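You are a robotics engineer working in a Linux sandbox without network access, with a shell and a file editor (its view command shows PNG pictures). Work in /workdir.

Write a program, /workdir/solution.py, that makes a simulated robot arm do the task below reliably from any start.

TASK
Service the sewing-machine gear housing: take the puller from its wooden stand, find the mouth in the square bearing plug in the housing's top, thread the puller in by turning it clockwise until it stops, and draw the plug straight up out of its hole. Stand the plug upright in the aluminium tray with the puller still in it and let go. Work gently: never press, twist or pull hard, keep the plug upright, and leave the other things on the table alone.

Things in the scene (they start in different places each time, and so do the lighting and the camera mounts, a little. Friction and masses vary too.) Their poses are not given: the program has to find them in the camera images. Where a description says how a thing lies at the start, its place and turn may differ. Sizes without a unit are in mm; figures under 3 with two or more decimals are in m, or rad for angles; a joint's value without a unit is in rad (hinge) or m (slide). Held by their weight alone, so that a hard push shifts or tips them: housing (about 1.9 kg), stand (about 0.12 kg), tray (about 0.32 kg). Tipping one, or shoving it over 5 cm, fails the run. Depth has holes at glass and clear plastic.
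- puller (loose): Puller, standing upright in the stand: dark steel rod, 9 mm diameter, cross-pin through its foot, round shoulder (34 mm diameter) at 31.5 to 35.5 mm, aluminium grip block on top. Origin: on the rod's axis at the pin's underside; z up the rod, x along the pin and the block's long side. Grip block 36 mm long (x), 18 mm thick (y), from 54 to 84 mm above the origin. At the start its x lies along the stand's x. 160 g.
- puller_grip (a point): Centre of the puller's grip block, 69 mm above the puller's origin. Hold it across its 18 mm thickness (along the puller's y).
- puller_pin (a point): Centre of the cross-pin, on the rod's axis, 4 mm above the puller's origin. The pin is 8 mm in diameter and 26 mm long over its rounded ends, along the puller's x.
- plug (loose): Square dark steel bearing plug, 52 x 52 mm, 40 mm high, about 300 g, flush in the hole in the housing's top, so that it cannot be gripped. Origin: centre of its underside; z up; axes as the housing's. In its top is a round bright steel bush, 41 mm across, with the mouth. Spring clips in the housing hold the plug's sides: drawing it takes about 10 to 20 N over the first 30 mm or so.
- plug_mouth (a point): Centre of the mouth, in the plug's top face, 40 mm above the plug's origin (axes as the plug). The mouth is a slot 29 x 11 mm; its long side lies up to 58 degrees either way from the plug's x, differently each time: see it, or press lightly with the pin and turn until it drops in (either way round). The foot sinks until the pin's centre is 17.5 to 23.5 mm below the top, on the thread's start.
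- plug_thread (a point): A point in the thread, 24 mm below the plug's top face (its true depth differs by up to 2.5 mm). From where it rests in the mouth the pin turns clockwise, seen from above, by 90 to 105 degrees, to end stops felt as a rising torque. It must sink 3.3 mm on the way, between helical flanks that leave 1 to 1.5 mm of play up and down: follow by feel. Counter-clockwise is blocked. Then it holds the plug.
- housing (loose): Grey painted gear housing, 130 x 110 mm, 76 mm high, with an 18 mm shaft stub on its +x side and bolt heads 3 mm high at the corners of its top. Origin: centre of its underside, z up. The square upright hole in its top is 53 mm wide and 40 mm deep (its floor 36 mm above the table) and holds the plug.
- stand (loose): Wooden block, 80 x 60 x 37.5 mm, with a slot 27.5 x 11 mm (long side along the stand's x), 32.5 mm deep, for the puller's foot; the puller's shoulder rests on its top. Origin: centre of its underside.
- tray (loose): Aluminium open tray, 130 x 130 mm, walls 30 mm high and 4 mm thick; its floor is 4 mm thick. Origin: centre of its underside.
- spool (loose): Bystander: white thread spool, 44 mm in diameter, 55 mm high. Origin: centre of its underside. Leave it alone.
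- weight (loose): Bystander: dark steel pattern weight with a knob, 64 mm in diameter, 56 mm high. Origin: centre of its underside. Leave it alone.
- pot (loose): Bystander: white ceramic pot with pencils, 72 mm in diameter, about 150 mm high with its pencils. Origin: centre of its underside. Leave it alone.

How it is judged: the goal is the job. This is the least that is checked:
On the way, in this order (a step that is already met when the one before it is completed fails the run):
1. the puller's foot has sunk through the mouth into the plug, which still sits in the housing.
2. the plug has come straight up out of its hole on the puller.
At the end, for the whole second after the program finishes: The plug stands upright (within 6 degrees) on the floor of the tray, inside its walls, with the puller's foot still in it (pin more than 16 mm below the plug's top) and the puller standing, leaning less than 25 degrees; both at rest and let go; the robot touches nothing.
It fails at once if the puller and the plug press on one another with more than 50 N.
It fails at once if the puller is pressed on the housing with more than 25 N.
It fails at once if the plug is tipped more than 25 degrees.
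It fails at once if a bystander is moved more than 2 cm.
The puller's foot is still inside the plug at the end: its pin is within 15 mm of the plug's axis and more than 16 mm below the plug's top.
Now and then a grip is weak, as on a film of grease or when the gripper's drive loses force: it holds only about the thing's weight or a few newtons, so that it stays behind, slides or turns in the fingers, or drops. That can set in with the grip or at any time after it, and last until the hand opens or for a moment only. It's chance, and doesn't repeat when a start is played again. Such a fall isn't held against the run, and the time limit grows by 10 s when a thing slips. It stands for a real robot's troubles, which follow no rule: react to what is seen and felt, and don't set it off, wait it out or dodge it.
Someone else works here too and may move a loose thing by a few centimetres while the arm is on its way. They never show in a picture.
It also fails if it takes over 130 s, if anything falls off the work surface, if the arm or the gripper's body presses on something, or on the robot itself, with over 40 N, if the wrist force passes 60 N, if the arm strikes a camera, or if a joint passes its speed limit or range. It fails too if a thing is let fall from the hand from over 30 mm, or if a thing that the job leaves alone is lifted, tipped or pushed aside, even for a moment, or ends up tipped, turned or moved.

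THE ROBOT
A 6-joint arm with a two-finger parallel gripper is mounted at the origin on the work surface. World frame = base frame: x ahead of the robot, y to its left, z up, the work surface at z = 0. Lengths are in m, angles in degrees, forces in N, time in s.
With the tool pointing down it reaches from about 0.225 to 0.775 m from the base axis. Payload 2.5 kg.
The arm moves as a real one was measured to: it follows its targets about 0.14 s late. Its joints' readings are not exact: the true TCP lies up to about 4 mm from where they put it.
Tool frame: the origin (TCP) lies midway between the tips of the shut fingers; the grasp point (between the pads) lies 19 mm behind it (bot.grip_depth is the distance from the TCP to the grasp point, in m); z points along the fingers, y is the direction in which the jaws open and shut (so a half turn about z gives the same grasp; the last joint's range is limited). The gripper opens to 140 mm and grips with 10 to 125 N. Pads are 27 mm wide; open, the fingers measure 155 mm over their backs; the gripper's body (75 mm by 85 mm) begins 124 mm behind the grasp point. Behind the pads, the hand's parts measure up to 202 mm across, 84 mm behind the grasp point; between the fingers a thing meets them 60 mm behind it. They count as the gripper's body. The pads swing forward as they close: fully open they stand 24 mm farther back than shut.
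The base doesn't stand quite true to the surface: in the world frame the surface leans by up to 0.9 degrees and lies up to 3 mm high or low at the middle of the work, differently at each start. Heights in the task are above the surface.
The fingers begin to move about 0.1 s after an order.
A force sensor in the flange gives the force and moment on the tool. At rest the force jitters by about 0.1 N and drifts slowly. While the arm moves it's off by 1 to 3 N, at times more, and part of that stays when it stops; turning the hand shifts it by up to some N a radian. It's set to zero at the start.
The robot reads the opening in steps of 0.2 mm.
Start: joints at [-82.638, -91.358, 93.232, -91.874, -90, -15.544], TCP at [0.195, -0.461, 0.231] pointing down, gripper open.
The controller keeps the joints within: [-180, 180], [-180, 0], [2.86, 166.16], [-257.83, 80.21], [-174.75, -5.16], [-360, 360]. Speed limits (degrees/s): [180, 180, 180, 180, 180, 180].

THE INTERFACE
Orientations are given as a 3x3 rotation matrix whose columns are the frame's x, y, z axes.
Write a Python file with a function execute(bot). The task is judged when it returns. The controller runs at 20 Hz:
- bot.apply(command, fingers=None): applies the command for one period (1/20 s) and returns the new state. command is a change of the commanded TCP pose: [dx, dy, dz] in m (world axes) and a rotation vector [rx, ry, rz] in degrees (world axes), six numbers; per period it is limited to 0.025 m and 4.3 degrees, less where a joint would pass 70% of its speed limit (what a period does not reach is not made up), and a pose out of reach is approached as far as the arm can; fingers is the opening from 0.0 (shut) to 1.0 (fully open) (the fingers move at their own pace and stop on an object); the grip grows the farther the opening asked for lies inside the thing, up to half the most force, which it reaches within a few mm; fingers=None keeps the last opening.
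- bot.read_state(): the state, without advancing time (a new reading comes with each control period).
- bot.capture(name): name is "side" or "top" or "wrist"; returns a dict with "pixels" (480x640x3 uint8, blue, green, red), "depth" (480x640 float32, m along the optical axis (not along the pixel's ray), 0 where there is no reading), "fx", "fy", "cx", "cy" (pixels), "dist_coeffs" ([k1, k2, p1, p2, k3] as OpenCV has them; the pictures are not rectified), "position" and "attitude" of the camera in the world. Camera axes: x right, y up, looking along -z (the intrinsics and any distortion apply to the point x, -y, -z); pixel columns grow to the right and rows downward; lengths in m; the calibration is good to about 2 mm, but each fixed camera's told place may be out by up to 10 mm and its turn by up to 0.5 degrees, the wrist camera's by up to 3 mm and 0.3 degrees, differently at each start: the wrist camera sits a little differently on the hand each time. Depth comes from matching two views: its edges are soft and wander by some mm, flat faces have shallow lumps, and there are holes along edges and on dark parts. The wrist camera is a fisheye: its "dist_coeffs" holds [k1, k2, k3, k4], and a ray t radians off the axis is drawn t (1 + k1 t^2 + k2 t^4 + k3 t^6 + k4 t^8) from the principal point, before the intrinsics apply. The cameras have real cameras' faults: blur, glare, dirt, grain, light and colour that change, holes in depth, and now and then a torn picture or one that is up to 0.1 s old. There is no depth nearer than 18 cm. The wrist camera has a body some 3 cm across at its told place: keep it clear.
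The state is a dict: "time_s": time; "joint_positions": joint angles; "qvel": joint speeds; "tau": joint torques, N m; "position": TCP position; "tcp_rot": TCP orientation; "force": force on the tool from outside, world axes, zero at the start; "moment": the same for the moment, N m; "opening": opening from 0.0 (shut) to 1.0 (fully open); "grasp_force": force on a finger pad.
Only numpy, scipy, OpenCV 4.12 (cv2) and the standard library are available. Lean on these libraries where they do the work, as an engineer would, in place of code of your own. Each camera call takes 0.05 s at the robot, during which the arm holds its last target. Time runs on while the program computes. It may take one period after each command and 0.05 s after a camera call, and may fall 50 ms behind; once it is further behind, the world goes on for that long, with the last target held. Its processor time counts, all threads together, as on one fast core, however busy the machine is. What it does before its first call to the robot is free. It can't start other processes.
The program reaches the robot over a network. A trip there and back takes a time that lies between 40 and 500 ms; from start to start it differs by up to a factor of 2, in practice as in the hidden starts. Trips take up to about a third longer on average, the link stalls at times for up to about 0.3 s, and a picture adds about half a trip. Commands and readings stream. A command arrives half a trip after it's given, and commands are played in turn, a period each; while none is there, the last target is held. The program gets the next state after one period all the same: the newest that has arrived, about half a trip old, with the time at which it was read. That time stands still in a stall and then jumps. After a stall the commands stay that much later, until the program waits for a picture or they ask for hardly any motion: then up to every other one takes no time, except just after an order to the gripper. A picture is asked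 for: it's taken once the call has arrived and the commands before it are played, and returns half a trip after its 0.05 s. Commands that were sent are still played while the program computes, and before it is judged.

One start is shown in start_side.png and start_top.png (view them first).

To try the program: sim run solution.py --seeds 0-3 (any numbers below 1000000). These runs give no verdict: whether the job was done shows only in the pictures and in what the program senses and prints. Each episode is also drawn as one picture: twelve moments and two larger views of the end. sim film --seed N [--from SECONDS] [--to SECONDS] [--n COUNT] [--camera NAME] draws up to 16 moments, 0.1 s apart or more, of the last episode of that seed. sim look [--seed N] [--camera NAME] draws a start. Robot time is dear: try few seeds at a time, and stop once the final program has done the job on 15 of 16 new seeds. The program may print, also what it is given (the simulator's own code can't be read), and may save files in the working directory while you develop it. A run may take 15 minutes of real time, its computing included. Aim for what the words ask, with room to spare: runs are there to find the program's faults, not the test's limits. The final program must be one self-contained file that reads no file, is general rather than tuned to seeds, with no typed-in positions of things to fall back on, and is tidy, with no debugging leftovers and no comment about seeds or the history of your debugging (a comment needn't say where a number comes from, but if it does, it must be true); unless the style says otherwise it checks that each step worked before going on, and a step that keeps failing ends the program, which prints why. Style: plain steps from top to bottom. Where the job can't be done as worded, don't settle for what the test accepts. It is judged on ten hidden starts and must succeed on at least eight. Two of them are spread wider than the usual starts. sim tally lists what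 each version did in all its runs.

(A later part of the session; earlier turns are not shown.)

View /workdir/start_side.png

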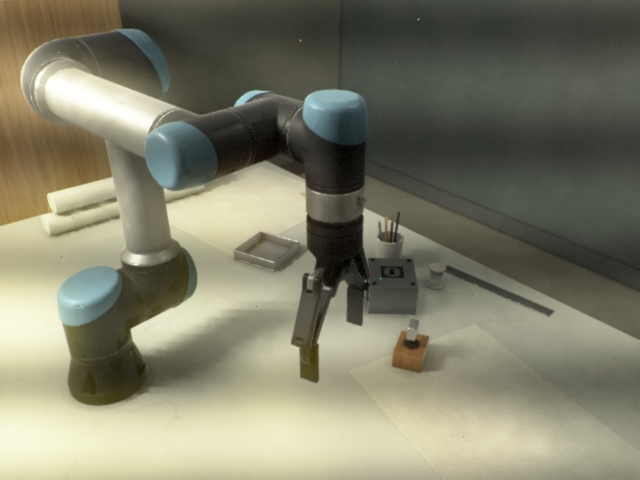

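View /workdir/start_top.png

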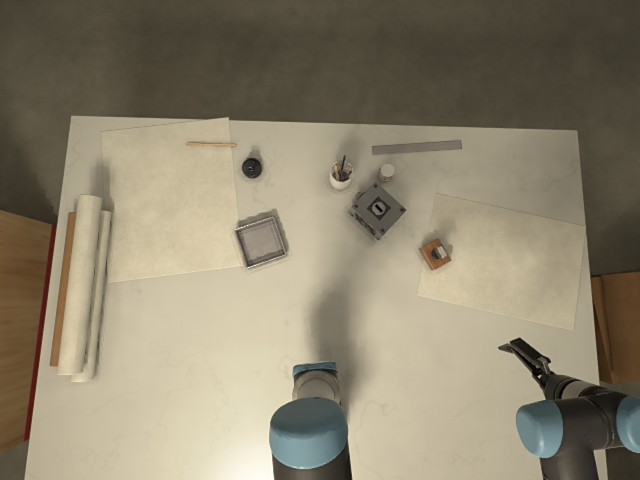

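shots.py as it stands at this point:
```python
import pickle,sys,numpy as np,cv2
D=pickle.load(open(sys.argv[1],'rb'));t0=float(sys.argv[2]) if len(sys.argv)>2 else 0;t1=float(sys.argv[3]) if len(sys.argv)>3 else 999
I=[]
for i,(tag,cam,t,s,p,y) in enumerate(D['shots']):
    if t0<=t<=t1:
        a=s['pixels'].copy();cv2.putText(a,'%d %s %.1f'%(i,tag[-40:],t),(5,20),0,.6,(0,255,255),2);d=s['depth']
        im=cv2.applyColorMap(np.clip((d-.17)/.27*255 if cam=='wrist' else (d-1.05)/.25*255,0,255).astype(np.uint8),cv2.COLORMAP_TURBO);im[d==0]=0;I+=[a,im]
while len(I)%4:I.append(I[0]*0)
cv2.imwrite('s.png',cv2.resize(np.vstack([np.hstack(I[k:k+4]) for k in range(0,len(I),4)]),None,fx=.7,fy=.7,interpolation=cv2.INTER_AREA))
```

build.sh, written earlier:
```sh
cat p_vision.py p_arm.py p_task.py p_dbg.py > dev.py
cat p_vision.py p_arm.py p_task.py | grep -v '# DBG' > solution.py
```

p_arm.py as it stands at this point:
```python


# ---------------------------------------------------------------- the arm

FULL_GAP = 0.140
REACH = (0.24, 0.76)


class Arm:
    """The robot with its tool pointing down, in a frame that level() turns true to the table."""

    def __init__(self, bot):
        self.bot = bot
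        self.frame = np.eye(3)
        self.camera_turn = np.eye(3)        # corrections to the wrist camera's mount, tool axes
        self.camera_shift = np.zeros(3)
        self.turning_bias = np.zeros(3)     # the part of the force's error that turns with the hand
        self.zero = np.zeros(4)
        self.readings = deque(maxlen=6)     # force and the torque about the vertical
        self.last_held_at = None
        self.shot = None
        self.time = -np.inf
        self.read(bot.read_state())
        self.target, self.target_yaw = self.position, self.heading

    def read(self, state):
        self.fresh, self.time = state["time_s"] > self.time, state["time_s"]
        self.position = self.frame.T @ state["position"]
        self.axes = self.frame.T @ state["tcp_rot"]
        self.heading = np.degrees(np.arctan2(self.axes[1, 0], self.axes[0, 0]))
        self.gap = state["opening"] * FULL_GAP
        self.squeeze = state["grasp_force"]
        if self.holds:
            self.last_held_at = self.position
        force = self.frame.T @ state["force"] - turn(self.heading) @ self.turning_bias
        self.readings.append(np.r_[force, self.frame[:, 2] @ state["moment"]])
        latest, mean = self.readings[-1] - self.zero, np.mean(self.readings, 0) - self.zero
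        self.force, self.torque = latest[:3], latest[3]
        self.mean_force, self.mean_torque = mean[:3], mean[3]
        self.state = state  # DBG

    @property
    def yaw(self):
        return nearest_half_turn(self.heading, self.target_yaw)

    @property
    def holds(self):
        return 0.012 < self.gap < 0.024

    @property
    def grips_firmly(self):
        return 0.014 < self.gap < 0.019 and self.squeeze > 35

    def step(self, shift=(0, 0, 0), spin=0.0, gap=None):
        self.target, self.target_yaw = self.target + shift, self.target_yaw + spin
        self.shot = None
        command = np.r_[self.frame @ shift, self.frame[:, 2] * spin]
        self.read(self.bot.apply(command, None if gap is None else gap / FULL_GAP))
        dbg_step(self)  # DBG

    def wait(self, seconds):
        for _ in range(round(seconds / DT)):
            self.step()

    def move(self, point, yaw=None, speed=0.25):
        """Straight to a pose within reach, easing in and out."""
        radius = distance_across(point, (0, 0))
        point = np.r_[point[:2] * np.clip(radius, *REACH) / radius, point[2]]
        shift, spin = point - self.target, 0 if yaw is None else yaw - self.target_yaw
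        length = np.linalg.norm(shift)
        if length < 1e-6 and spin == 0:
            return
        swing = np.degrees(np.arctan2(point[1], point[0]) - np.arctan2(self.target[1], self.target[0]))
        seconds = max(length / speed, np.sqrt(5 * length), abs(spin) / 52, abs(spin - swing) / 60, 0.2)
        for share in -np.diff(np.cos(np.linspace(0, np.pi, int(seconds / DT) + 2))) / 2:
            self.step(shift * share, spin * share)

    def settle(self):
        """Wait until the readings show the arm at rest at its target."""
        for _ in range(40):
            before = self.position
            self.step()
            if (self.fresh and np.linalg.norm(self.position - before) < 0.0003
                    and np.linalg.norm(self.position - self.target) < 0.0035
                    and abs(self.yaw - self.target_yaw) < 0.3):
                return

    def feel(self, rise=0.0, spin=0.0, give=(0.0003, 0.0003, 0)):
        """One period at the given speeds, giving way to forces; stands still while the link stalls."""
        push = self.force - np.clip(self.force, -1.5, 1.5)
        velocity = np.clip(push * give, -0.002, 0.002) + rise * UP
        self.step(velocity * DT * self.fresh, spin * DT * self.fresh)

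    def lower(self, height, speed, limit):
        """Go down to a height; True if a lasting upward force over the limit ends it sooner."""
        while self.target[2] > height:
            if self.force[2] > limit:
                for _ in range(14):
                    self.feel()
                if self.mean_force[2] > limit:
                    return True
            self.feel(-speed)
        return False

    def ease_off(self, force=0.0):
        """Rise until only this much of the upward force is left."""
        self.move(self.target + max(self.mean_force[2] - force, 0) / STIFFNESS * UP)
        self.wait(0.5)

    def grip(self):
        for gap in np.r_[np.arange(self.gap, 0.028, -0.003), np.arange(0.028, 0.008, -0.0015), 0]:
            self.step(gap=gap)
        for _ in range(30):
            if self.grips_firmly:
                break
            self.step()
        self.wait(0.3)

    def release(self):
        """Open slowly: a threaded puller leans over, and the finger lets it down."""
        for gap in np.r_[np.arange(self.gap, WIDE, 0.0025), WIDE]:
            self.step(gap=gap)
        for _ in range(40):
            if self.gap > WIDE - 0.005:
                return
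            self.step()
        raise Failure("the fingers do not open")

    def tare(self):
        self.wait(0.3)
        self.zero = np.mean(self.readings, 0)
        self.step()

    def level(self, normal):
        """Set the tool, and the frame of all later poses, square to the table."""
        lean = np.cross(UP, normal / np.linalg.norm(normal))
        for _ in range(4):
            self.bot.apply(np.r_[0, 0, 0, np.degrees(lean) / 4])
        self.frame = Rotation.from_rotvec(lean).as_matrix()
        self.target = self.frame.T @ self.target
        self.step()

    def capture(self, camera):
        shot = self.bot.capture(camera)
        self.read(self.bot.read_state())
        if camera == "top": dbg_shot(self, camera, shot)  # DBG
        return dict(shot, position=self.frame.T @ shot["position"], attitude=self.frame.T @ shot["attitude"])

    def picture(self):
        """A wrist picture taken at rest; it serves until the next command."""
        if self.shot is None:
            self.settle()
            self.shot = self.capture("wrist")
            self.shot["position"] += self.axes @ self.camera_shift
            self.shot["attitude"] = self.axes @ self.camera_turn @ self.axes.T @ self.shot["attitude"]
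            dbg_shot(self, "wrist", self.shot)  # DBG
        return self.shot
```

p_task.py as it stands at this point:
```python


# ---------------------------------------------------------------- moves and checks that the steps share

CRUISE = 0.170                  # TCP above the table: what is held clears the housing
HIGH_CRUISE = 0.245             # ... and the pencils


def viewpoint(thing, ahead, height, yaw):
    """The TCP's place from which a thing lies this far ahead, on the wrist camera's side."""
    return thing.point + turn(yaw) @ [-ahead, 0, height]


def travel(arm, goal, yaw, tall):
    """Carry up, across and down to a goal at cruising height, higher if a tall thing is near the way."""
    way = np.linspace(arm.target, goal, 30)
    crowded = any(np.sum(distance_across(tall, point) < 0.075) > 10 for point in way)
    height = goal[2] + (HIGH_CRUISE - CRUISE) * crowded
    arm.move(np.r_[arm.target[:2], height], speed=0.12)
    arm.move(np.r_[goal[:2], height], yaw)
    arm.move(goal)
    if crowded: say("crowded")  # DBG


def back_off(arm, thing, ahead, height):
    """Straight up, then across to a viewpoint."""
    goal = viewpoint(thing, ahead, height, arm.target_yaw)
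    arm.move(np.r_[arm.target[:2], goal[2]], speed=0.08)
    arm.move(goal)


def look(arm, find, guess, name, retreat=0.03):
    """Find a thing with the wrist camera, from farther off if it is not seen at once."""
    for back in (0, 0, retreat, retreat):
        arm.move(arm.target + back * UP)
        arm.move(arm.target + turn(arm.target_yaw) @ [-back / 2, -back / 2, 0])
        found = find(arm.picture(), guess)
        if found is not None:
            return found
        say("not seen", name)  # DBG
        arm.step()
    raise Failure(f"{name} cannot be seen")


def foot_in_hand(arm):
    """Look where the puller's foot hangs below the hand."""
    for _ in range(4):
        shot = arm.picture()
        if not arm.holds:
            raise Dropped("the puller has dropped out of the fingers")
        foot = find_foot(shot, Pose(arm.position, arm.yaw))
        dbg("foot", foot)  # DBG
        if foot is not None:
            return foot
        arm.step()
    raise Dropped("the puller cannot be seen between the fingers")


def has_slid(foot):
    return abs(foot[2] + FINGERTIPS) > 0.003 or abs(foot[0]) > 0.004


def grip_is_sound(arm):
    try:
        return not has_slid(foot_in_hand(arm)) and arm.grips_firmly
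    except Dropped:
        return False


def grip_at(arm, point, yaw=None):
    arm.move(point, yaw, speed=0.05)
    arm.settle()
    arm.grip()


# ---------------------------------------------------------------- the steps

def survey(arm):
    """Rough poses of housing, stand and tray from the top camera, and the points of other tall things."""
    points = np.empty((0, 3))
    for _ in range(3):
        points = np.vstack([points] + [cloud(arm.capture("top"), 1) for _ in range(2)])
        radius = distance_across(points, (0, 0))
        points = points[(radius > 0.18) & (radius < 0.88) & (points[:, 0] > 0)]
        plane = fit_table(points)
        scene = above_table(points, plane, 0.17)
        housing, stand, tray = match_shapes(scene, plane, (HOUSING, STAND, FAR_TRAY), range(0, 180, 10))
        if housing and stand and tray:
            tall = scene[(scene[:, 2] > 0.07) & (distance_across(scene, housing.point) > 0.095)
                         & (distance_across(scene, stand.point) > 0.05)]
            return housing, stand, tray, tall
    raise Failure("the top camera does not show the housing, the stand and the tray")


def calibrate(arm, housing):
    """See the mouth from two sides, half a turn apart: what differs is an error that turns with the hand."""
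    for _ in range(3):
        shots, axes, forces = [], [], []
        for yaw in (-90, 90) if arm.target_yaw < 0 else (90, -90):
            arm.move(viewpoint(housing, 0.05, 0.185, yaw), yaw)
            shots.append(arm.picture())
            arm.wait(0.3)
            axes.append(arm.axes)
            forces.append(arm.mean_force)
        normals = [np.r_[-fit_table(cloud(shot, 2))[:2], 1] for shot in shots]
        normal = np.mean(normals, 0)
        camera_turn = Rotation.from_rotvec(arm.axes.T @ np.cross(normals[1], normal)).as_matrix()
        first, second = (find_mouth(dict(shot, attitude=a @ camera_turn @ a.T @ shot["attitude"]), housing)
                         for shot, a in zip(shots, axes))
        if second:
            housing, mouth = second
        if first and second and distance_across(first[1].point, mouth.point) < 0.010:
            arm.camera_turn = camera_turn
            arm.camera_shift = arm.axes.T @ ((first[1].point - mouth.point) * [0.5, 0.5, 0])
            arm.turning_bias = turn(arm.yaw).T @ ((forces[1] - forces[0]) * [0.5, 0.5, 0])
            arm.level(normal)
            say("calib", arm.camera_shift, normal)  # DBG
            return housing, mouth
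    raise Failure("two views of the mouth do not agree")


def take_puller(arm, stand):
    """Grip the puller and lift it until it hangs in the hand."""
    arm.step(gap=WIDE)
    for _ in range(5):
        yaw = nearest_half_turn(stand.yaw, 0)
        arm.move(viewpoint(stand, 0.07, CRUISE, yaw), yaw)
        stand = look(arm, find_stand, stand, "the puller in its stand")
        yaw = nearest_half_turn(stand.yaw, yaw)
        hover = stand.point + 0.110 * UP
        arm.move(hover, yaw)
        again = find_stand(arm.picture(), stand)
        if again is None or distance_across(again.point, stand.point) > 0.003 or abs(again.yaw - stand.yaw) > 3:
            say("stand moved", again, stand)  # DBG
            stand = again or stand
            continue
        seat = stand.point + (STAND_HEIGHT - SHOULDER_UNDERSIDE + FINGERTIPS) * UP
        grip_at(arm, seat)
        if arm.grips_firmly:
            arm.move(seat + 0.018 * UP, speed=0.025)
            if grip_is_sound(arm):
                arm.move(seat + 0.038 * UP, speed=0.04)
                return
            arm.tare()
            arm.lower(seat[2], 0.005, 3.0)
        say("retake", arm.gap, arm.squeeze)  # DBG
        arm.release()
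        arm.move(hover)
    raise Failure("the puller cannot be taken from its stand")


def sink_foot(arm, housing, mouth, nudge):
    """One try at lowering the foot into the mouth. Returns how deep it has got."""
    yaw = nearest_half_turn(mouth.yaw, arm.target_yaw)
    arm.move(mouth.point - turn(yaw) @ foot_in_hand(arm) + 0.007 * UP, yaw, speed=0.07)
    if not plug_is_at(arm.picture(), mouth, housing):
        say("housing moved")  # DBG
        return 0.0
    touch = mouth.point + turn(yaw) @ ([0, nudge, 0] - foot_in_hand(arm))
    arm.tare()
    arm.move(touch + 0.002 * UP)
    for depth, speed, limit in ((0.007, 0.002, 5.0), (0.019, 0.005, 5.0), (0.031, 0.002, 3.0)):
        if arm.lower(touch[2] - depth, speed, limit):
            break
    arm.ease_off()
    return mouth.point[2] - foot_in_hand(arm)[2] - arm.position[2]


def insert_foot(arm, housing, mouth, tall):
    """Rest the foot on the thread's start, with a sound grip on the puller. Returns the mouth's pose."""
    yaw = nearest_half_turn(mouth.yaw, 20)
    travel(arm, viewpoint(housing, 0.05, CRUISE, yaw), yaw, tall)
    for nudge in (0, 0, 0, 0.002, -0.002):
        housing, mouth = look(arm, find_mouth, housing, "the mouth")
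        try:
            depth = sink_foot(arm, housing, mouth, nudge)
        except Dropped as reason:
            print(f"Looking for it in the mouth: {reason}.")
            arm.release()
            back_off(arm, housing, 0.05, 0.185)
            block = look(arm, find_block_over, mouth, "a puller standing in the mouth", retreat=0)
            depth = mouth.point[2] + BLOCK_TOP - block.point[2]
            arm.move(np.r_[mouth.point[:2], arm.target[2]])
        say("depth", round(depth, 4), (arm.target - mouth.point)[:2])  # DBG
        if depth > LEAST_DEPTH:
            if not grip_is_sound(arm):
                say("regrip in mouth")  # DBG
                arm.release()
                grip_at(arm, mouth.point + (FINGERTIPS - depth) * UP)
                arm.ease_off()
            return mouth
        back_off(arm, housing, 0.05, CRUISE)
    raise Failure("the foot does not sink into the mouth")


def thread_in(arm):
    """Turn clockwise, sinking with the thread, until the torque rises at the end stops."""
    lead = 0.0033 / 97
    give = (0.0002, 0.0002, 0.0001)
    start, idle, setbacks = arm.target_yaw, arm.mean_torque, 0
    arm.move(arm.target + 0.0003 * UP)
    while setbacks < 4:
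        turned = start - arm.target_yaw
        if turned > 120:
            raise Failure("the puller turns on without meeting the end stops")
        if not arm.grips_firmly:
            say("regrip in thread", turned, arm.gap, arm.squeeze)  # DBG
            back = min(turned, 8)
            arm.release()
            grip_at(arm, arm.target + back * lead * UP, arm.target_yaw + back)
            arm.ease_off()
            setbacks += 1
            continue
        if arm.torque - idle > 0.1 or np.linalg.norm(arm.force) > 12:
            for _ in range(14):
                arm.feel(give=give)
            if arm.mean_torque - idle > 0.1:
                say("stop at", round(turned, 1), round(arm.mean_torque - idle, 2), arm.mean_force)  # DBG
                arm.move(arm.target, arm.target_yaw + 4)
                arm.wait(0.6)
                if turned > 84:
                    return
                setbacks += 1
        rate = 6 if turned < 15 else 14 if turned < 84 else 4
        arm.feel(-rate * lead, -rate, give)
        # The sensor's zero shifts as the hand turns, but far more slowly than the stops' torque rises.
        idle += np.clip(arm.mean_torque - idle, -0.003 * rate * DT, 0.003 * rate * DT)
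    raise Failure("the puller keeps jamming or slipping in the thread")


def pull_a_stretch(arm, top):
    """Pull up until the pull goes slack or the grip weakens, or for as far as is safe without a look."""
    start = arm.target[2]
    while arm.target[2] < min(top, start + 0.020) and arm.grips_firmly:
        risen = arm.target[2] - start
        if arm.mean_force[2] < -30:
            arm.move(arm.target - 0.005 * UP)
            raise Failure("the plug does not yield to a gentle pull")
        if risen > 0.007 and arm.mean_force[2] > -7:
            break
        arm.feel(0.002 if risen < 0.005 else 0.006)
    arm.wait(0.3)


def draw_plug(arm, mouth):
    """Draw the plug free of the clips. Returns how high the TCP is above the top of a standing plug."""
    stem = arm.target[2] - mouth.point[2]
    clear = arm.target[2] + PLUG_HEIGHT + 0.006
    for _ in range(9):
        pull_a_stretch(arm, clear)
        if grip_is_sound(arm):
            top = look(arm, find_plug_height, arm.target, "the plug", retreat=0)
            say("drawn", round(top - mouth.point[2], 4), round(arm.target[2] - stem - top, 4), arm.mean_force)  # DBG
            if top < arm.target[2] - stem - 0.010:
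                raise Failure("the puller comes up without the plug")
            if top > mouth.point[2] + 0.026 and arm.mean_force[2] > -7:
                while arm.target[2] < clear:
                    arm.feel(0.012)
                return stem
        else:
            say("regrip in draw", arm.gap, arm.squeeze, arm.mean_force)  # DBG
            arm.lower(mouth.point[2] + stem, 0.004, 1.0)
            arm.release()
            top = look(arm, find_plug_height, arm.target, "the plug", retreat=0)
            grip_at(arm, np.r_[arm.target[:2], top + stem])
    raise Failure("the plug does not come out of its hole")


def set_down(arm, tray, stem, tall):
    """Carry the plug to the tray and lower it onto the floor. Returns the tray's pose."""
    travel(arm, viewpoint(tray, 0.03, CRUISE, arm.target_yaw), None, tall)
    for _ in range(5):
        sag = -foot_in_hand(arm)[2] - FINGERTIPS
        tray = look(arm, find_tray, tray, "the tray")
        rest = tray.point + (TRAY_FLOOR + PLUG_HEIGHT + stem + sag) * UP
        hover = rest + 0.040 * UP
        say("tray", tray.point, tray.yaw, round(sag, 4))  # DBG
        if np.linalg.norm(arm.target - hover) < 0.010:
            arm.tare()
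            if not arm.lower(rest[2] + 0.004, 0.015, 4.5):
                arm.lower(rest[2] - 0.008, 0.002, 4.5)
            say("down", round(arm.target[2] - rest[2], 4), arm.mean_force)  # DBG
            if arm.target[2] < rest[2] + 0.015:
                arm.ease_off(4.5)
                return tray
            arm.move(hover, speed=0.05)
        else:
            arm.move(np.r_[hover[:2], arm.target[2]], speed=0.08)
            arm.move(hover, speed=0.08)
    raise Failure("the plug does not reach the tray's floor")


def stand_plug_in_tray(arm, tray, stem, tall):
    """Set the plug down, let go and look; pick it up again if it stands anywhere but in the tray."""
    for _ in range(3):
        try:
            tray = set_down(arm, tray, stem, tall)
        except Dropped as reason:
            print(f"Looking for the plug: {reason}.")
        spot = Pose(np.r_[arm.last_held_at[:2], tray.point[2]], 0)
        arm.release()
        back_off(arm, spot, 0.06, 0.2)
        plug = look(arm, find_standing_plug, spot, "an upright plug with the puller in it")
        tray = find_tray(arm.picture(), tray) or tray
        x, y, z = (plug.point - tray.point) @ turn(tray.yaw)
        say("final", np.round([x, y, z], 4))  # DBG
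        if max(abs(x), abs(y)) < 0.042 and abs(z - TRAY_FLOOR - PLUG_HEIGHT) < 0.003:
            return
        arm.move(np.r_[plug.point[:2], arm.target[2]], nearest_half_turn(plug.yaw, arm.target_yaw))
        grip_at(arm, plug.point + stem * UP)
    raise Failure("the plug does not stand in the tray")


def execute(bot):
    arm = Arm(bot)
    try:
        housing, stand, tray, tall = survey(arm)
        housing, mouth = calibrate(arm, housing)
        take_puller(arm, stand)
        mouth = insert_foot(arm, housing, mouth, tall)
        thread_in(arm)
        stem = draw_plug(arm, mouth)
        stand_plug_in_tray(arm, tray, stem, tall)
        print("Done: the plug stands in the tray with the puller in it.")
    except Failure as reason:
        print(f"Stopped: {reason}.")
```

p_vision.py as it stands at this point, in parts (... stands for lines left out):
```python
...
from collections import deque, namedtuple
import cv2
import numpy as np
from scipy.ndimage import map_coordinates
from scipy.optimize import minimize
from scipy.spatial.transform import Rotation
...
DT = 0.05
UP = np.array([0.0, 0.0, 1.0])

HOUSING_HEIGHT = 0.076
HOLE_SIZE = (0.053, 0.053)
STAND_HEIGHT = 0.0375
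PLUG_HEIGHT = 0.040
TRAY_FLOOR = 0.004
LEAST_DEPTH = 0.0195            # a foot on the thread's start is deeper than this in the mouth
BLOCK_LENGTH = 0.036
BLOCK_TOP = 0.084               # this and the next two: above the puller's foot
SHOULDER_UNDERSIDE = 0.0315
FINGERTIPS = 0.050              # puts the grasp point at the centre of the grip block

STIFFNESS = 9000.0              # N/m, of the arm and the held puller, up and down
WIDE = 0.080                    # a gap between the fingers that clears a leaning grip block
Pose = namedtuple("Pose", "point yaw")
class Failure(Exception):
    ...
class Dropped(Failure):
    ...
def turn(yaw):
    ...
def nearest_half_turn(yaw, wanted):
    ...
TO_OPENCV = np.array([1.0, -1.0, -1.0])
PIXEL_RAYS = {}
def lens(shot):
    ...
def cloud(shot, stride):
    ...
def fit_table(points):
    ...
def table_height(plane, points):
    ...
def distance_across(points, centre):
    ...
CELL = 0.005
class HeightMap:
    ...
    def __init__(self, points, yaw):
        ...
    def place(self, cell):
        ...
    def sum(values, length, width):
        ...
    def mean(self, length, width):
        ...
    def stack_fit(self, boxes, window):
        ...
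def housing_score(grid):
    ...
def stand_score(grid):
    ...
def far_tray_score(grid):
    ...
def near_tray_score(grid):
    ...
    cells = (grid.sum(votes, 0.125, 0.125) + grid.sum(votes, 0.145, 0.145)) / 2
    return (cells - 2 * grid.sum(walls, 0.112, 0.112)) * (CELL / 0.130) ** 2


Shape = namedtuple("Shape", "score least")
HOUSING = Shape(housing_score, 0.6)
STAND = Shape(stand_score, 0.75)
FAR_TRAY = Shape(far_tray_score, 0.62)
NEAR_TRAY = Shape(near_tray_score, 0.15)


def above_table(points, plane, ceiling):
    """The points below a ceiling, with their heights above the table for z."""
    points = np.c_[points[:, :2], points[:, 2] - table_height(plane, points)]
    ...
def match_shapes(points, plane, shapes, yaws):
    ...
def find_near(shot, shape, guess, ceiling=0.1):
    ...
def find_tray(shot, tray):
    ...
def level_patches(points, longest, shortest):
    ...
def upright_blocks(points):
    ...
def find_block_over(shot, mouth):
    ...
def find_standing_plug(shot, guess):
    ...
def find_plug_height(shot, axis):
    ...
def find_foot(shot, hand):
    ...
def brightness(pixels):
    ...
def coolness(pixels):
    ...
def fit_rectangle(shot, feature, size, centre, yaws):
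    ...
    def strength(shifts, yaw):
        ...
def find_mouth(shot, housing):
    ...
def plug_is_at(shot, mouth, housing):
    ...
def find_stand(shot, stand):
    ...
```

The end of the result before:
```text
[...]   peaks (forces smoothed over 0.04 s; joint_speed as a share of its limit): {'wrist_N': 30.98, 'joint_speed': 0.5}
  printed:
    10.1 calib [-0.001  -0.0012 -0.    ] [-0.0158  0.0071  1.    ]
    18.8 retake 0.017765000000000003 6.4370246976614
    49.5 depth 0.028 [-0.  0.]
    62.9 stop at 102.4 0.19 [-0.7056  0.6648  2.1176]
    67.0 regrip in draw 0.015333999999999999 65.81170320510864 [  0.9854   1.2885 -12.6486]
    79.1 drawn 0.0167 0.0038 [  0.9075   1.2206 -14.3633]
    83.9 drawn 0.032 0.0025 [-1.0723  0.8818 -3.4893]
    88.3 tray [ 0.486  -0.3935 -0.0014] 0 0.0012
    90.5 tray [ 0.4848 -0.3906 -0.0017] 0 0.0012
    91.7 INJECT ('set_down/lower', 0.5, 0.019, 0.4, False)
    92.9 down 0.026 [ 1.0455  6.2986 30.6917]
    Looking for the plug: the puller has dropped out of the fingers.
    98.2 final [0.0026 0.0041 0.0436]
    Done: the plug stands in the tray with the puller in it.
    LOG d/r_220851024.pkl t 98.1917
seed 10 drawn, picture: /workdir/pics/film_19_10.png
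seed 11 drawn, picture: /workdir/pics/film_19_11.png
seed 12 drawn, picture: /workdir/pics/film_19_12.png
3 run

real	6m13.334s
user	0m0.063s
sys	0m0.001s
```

```bash
cd /workdir; python3 plot.py d/r_220851024.pkl 60 98; python3 shots.py d/r_220851024.pkl 64 80;  python3 plot.py d/r_220784336.pkl 24 60 p2.png; python3 -c "
import pickle
print(*[t for t in pickle.load(open('d/r_220851024.pkl','rb'))['txt'] if 'foot' in t],sep='\n')"
```

View /workdir/p.png

View /workdir/p2.png

```text
29.0 foot [ 0.      0.     -0.0514]
33.3 foot [ 0.      0.     -0.0515]
35.2 foot [ 0.      0.     -0.0514]
49.5 foot [ 0.      0.     -0.0514]
49.5 foot [ 0.      0.     -0.0514]
67.0 foot [ 0.      0.     -0.0536]
79.1 foot [ 0.      0.     -0.0513]
83.9 foot [ 0.      0.     -0.0512]
88.3 foot [ 0.      0.     -0.0512]
90.5 foot [ 0.      0.     -0.0512]
```

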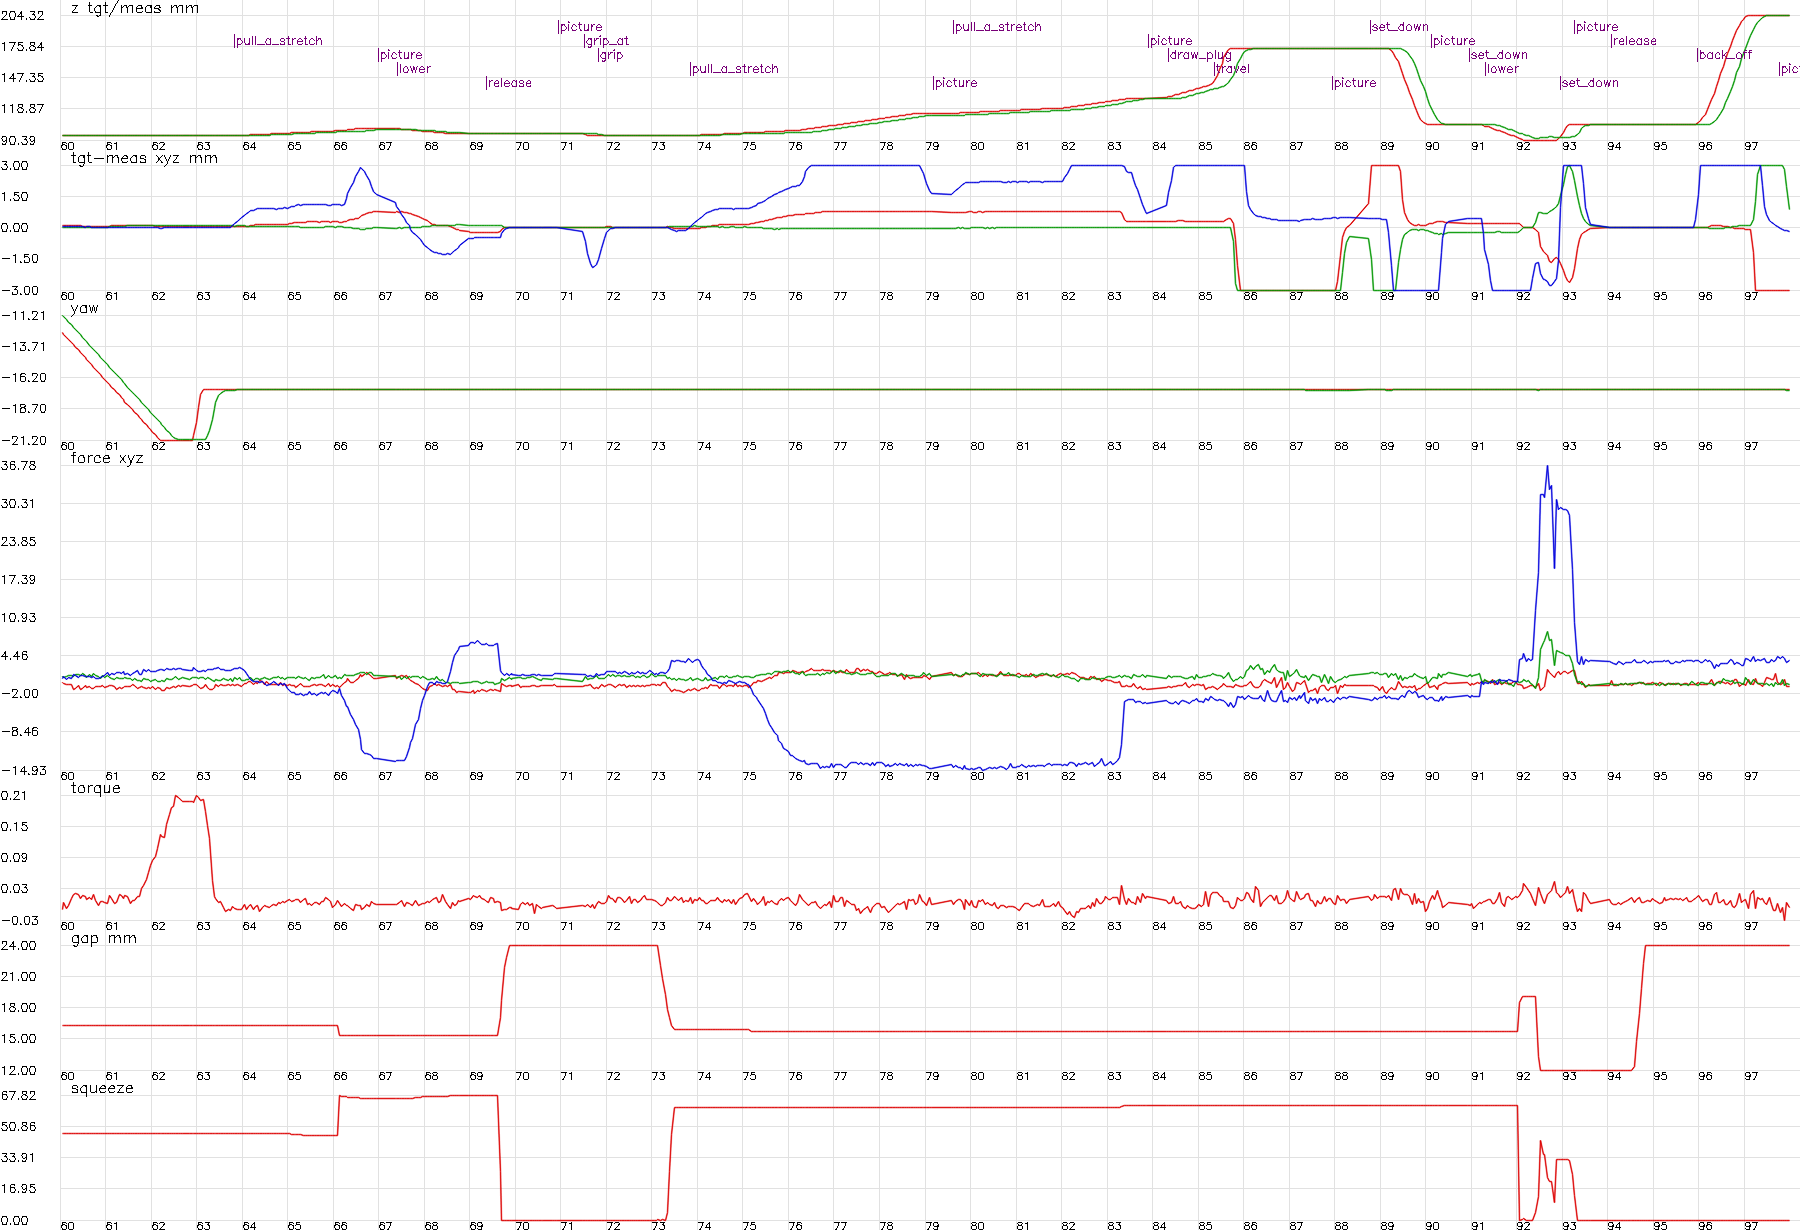

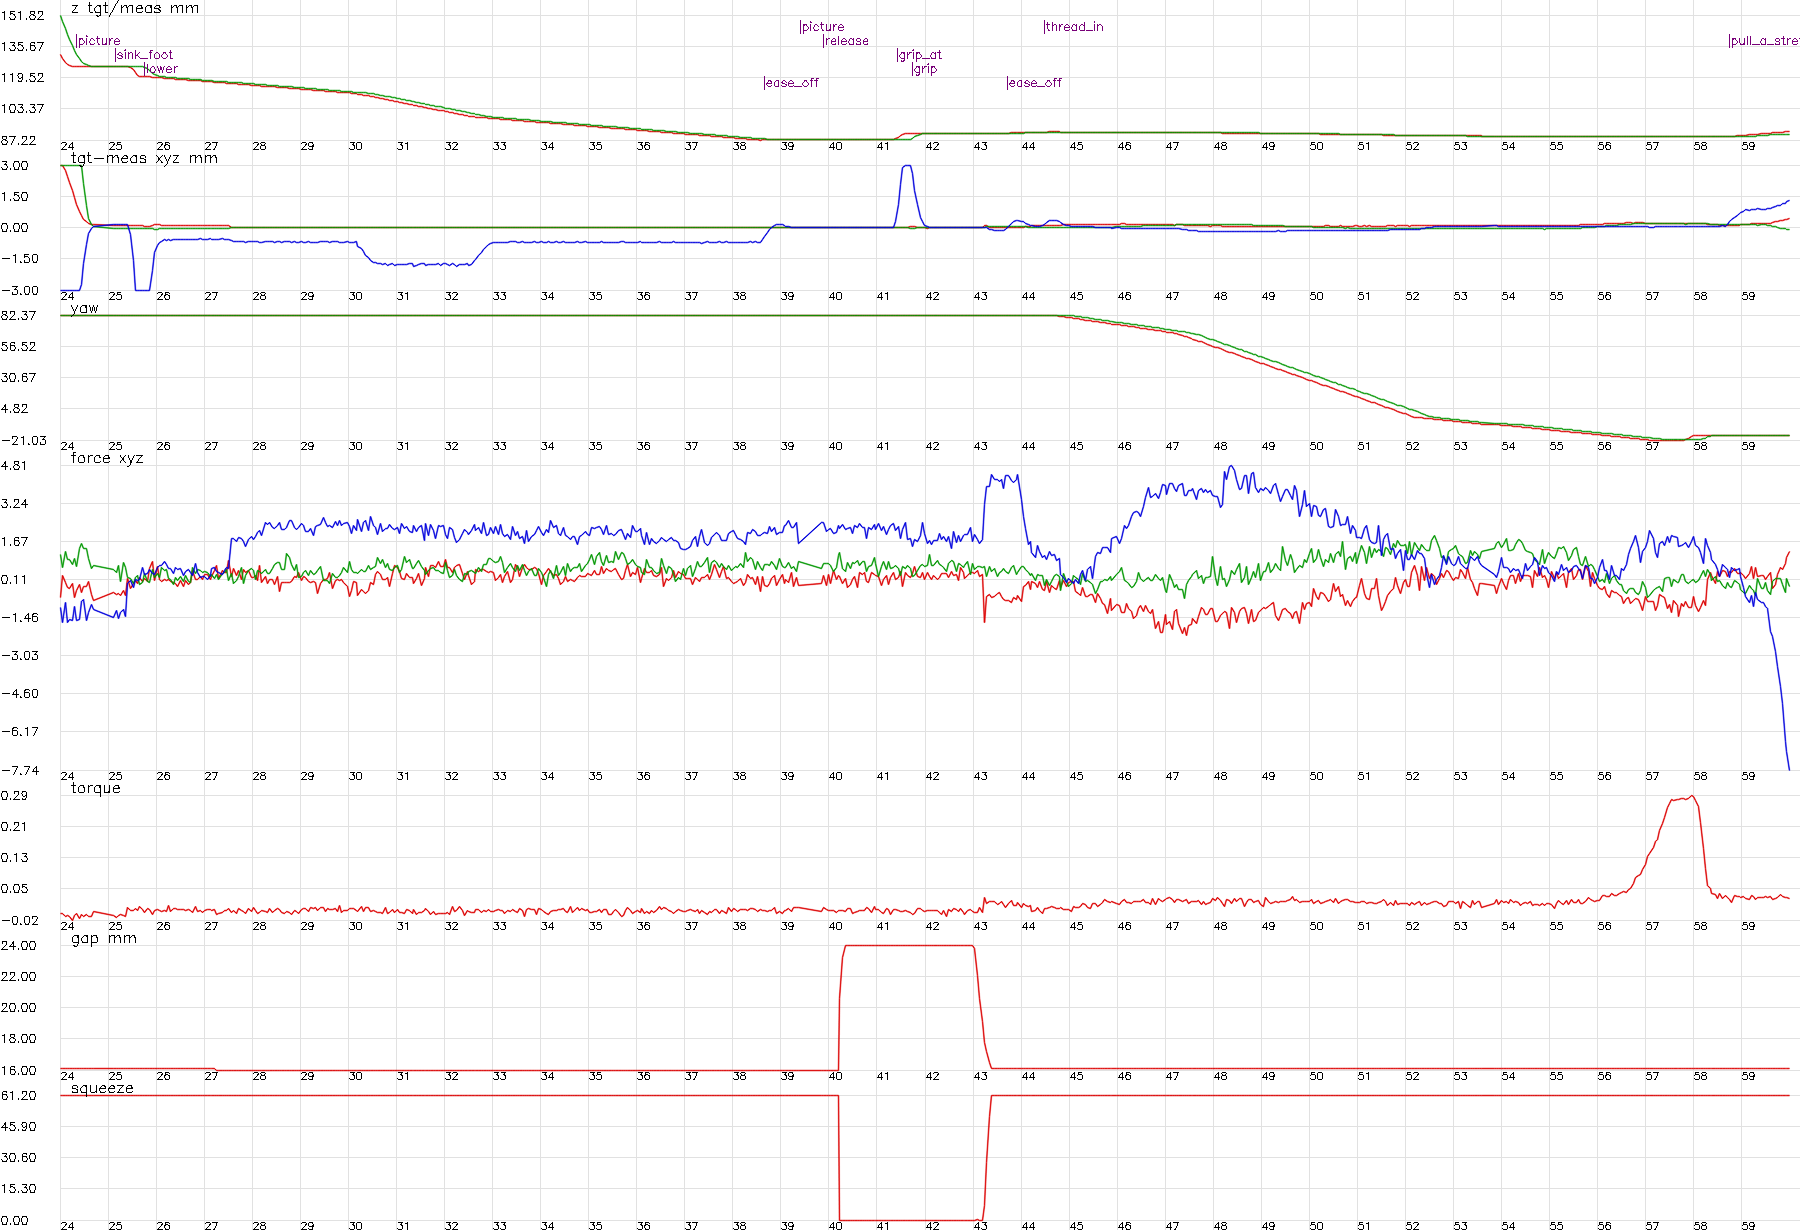

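```bash
cd /workdir; cat > sq.py <<'E'
import pickle,sys,numpy as np
for f in sys.argv[1:]:
    D=pickle.load(open(f,'rb'));p=None;print(f)
    for t,r in D['log']:
        if p is not None and abs(r[14]-p[14])>3 and not t.endswith(('grip','release')): print('  %.2f %s sq %.1f->%.1f gap %.1f fz %.1f'%(r[0],t,p[14],r[14],r[13]*1e3,r[11]))
        p=r
E
python3 sq.py d/r_220*.pkl
```

```text
d/r_220360757.pkl
  18.56 take_puller/grip_at/grip/wait sq 50.8->60.9 gap 16.1 fz 3.5
d/r_220361728.pkl
  18.13 take_puller/grip_at/grip/wait sq 48.7->60.8 gap 15.9 fz 2.8
d/r_220380101.pkl
  17.98 take_puller/grip_at/grip/wait sq 46.9->60.9 gap 15.9 fz 3.8
d/r_220404787.pkl
  18.92 take_puller/grip_at/grip/wait sq 49.7->60.8 gap 16.1 fz 4.5
  19.06 take_puller/grip_at/grip/wait sq 61.0->33.1 gap 17.0 fz -0.5
  19.10 take_puller/grip_at/grip/wait sq 33.1->8.6 gap 17.8 fz 0.6
  19.16 take_puller/grip_at/grip/wait sq 8.6->5.0 gap 17.8 fz 0.9
  28.30 take_puller/grip_at/grip/wait sq 49.0->60.8 gap 16.1 fz 4.0
d/r_220784336.pkl
  17.02 take_puller/grip_at/grip/wait sq 50.5->60.8 gap 16.1 fz 4.0
  43.38 insert_foot/grip_at/grip/wait sq 50.5->60.9 gap 16.1 fz 4.4
d/r_220840272.pkl
  17.90 take_puller/grip_at/grip/wait sq 47.9->60.8 gap 16.1 fz 2.0
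  44.08 thread_in/feel sq 61.1->36.6 gap 17.0 fz 0.7
  44.13 thread_in/feel sq 36.6->3.2 gap 18.0 fz 1.3
  48.12 thread_in/grip_at/grip/wait sq 42.2->50.9 gap 16.5 fz 3.0
  48.18 thread_in/grip_at/grip/wait sq 50.9->60.9 gap 16.1 fz 3.3
  68.07 draw_plug/grip_at/grip/wait sq 51.0->60.9 gap 16.1 fz 3.6
d/r_220851024.pkl
  18.54 take_puller/grip_at/grip/wait sq 44.5->60.9 gap 15.9 fz 5.6
  18.69 take_puller/grip_at/grip/wait sq 61.0->26.0 gap 17.0 fz -0.7
  18.73 take_puller/grip_at/grip/wait sq 26.0->8.4 gap 17.8 fz 1.1
  27.61 take_puller/grip_at/grip/wait sq 47.3->61.1 gap 15.9 fz 5.7
  27.95 take_puller/move sq 61.1->49.4 gap 16.3 fz 3.4
  66.14 draw_plug/pull_a_stretch/feel sq 46.0->67.7 gap 15.3 fz -1.1
  73.49 draw_plug/grip_at/grip/wait sq 46.6->60.8 gap 15.9 fz 3.5
  92.07 stand_plug_in_tray/set_down/lower/feel sq 62.0->0.0 gap 18.5 fz 3.9
  92.42 stand_plug_in_tray/set_down/lower/feel sq 0.0->4.0 gap 19.1 fz 12.1
  92.47 stand_plug_in_tray/set_down/lower/feel sq 4.0->12.9 gap 13.3 fz 18.5
  92.53 stand_plug_in_tray/set_down/lower/feel sq 12.9->43.3 gap 2.2 fz 31.8
  92.58 stand_plug_in_tray/set_down/lower/feel sq 43.3->35.8 gap 1.3 fz 31.8
  92.67 stand_plug_in_tray/set_down/lower/feel sq 35.6->23.0 gap 0.6 fz 36.8
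  92.83 stand_plug_in_tray/set_down/lower/feel sq 20.9->9.3 gap 5.2 fz 19.2
  92.87 stand_plug_in_tray/set_down/lower/feel sq 9.3->32.7 gap 1.3 fz 30.9
  93.22 stand_plug_in_tray/set_down/foot_in_hand/picture/settle sq 32.2->24.9 gap 0.9 fz 19.1
  93.27 stand_plug_in_tray/set_down/foot_in_hand/picture/settle sq 24.9->13.5 gap 0.6 fz 10.1
  93.33 stand_plug_in_tray/set_down/foot_in_hand/picture/settle sq 13.5->0.0 gap 0.0 fz 3.4
```

```bash
cd /workdir; python3 - <<'E'
def rep(s,a,b):
    assert a in s,a
    return s.replace(a,b)
s=open('p_arm.py').read()
s=rep(s,"and self.squeeze > 35","and self.squeeze > max(35, 0.87 * self.first_squeeze)")
s=rep(s,"        self.last_held_at = None\n","        self.first_squeeze = 0.0            # the pads' force as the fingers closed\n        self.foot = None                    # where the held puller's foot was last seen, from the TCP\n        self.last_held_at = None\n")
a=s.index('    def lower(');b=s.index('    def ease_off(')
s=s[:a]+'''    def lower(self, height, speed, limit):
        """Lower the puller to a height; True if a lasting force over the limit, or its loss, ends that."""
        while self.target[2] > height:
            if self.force[2] > 4 * limit or not self.holds:
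                self.move(np.r_[self.target[:2], self.position[2]])
                self.wait(0.6)
                return True
            if self.force[2] > limit:
                for _ in range(14):
                    self.feel()
                if self.mean_force[2] > limit:
                    return True
            self.feel(-speed if self.grips_firmly else -min(speed, 0.005))
        return False

'''+s[b:]
a=s.index('    def grip(');b=s.index('    def release(')
s=s[:a]+'''    def grip(self):
        self.first_squeeze, self.foot = 0.0, -FINGERTIPS * UP
        for gap in np.r_[np.arange(self.gap, 0.028, -0.003), np.arange(0.028, 0.008, -0.0015), 0]:
            self.step(gap=gap)
        for _ in range(30):
            if self.grips_firmly:
                break
            self.step()
        for _ in range(6):
            self.step()
            self.first_squeeze = max(self.first_squeeze, min(self.squeeze, FULL_SQUEEZE))

'''+s[b:]
s=rep(s,"FULL_GAP = 0.140\n","FULL_GAP = 0.140\nFULL_SQUEEZE = 62.5\n")
open('p_arm.py','w').write(s)

s=open('p_task.py').read()
a=s.index('def foot_in_hand');b=s.index('# ---------------------------------------------------------------- the steps')
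s=s[:a]+'''def foot_in_hand(arm):
    """Look where the puller's foot hangs; if glare hides the grip block, the last sighting stands."""
    for _ in range(3):
        shot = arm.picture()
        if not arm.holds:
            raise Dropped("the puller has dropped out of the fingers")
        foot = find_foot(shot, Pose(arm.position, arm.yaw))
        dbg("foot", foot)  # DBG
        if foot is not None:
            arm.foot = foot
            break
        say("foot not seen")  # DBG
        arm.step()
    return arm.foot


def grip_is_sound(arm):
    """Whether the pads press fully and the puller is where it was gripped."""
    try:
        return arm.grips_firmly and np.linalg.norm(foot_in_hand(arm) + FINGERTIPS * UP) < 0.004 \\
            and arm.grips_firmly
    except Dropped:
        return False


def grip_at(arm, point, yaw=None):
    """Grip the standing puller, afresh if the pads don't press fully."""
    arm.move(point, yaw, speed=0.05)
    arm.settle()
    for _ in range(4):
        arm.grip()
        if arm.grips_firmly:
            return
        say("weak at grip", arm.gap, arm.squeeze)  # DBG
        arm.release()
    raise Failure("the fingers get no firm grip on the puller")


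'''+s[b:]
s=rep(s,'''        return arm.grips_firmly and np.linalg.norm(foot_in_hand(arm) + FINGERTIPS * UP) < 0.004 \\
            and arm.grips_firmly
''','''        return np.linalg.norm(foot_in_hand(arm) + FINGERTIPS * UP) < 0.004 and arm.grips_firmly
''')
a=s.index('        grip_at(arm, seat)');b=s.index('        say("retake"')
s=s[:a]+'''        grip_at(arm, seat)
        arm.move(seat + 0.018 * UP, speed=0.025)
        if grip_is_sound(arm):
            arm.move(seat + 0.038 * UP, speed=0.04)
            return
        arm.tare()
        if not arm.lower(seat[2] + 0.003, 0.015, 4.0):
            arm.lower(seat[2], 0.003, 4.0)
'''+s[b:]
s=rep(s,'''        yaw = nearest_half_turn(stand.yaw, 0)
        arm.move(viewpoint(stand, 0.07, CRUISE, yaw), yaw)
        stand = look(arm, find_stand, stand, "the puller in its stand")
        yaw = nearest_half_turn(stand.yaw, yaw)
        hover = stand.point + 0.110 * UP
        arm.move(hover, yaw)
        again = find_stand(arm.picture(), stand)
        if again is None or distance_across(again.point, stand.point) > 0.003 or abs(again.yaw - stand.yaw) > 3:
            say("stand moved", again, stand)  # DBG
            stand = again or stand
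''','''        hover = stand.point + 0.110 * UP
        arm.move(hover, nearest_half_turn(stand.yaw, yaw))
        again = look(arm, find_stand, stand, "the puller in its stand")
        if distance_across(again.point, stand.point) > 0.003 or abs(again.yaw - stand.yaw) > 3:
            say("stand moved", again, stand)  # DBG
            stand = again
''')
s=rep(s,'''    arm.step(gap=WIDE)
    for _ in range(5):''','''    arm.step(gap=WIDE)
    yaw = nearest_half_turn(stand.yaw, 0)
    arm.move(viewpoint(stand, 0.07, CRUISE, yaw), yaw)
    stand = look(arm, find_stand, stand, "the puller in its stand")
    for _ in range(6):''')
s=rep(s,"        grip_at(arm, seat)\n","        arm.move(hover)\n        grip_at(arm, seat)\n")
s=rep(s,'''with a sound grip on the puller. Returns the mouth's pose."""''','''soundly gripped. Returns the mouth and the foot's depth in it."""''')
s=rep(s,"            return mouth\n","            return mouth, depth\n")
s=rep(s,"lead = 0.0033 / 97","lead = THREAD_DROP / THREAD_TURN")
s=rep(s,'''def draw_plug(arm, mouth):
    """Draw the plug free of the clips. Returns how high the TCP is above the top of a standing plug."""
    stem = arm.target[2] - mouth.point[2]
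    clear = arm.target[2] + PLUG_HEIGHT + 0.006''','''def draw_plug(arm, mouth, stem):
    """Draw the plug straight up, past the clips and out of its hole."""
    clear = mouth.point[2] + stem + PLUG_HEIGHT + 0.008''')
s=rep(s,"                return stem\n","                return\n")
s=rep(s,"stem - 0.010","stem - 0.013")
s=rep(s,"arm.lower(mouth.point[2] + stem, 0.004, 1.0)","arm.lower(mouth.point[2] + stem, 0.004, 1.2)")
s=rep(s,'''        mouth = insert_foot(arm, housing, mouth, tall)
        thread_in(arm)
        stem = draw_plug(arm, mouth)
''','''        mouth, depth = insert_foot(arm, housing, mouth, tall)
        thread_in(arm)
        stem = FINGERTIPS - depth - THREAD_DROP     # from the plug's top up to the TCP
        draw_plug(arm, mouth, stem)
''')
s=rep(s,'capture("top"), 1) for _ in range(2)','capture("top"), 1) for _ in range(3)')
open('p_task.py','w').write(s)
s=open('p_vision.py').read()
s=rep(s,"LEAST_DEPTH =","THREAD_DROP = 0.0033\nTHREAD_TURN = 97.5\nLEAST_DEPTH =")
s=rep(s,"far_tray_score, 0.62","far_tray_score, 0.56")
open('p_vision.py','w').write(s)
E
sh build.sh
rm -f d/lock*; (cat dev.py p_inject.py; cat <<'E'
_CASES=[[('set_down/travel',1.35,.0190,0.4,False)],
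 [('sink_foot/picture',0.2,.0190,0.4,False),('pull_a',8.3,.0186,99,True)],
 [('insert_foot/travel',1.0,.0179,99,True)]]
E
) > inj.py; time sim run inj.py --seeds 13-15
```

```text
seed 13: ran (98.24 s, 0.93 s of it while the program computed)
  peaks (forces smoothed over 0.04 s; joint_speed as a share of its limit): {'wrist_N': 17.63, 'joint_speed': 0.53}; upsets: ['tray was moved 32 mm at 81.5 s']
  printed:
    11.0 calib [ 0.0006 -0.0023 -0.    ] [ 0.0032 -0.0031  1.    ]
    23.9 INJECT ('insert_foot/travel', 1.0, 0.0179, 99, True)
    43.0 depth 0.0273 [0. 0.]
    56.8 stop at 103.6 0.21 [-0.1779  0.8892  2.6631]
    60.9 regrip in draw 0.016 61.0 [-0.4198  1.1673 -1.516 ]
    73.4 drawn 0.0169 0.0037 [  1.1414   0.8989 -16.6799]
    78.5 drawn 0.0331 0.0027 [-0.2822  1.2081 -4.0299]
    82.5 tray [ 0.5118 -0.27    0.0051] 0 0.0
    84.9 tray [ 0.5128 -0.2725  0.0051] 0 -0.0
    91.0 down -0.0008 [-2.2476  1.8099 12.4243]
    96.2 final [0.0011 0.0003 0.0436]
    Done: the plug stands in the tray with the puller in it.
    LOG d/r_221329075.pkl t 96.2333
seed 14: ran (38.68 s, 0.89 s of it while the program computed)
  peaks (forces smoothed over 0.04 s; joint_speed as a share of its limit): {'wrist_N': 3.54, 'joint_speed': 0.52}
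  printed:
    10.7 calib [ 0.0015 -0.002  -0.    ] [-0.0125  0.0079  1.    ]
    27.2 INJECT ('sink_foot/picture', 0.2, 0.019, 0.4, False)
    Looking for it in the mouth: the puller has dropped out of the fingers.
    34.7 not seen a puller standing in the mouth
    35.3 not seen a puller standing in the mouth
    35.9 not seen a puller standing in the mouth
    36.5 not seen a puller standing in the mouth
    Stopped: a puller standing in the mouth cannot be seen.
    LOG d/r_221123229.pkl t 37.0667
seed 15: ran (103.02 s, 0.93 s of it while the program computed)
  peaks (forces smoothed over 0.04 s; joint_speed as a share of its limit): {'wrist_N': 15.16, 'joint_speed': 0.49}
  printed:
    12.0 calib [-0.0009  0.0015  0.    ] [-0.0083 -0.0107  1.    ]
    43.1 depth 0.0273 [0. 0.]
    56.7 stop at 102.9 0.26 [-0.2325  0.4474  3.1685]
    63.0 drawn 0.0156 0.0072 [  1.1827   0.155  -13.8463]
    68.3 drawn 0.0324 0.0059 [ 0.9006  0.1297 -3.5319]
    71.2 INJECT ('set_down/travel', 1.35, 0.019, 0.4, False)
    Looking for the plug: the puller has dropped out of the fingers.
    77.6 final [ 0.1718 -0.039   0.0384]
    86.7 tray [ 0.5009 -0.3961 -0.0016] 85 -0.0005
    89.1 tray [ 0.5034 -0.3937 -0.002 ] 85 -0.0005
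    95.3 down -0.0006 [-2.0746  1.9516 13.2963]
    100.9 final [-0.0002 -0.0025  0.0435]
    Done: the plug stands in the tray with the puller in it.
    LOG d/r_221329493.pkl t 100.8917
seed 13 drawn, picture: /workdir/pics/film_22_13.png
seed 14 drawn, picture: /workdir/pics/film_22_14.png
seed 15 drawn, picture: /workdir/pics/film_22_15.png
3 run

real	5m53.297s
user	0m0.065s
sys	0m0.005s
```

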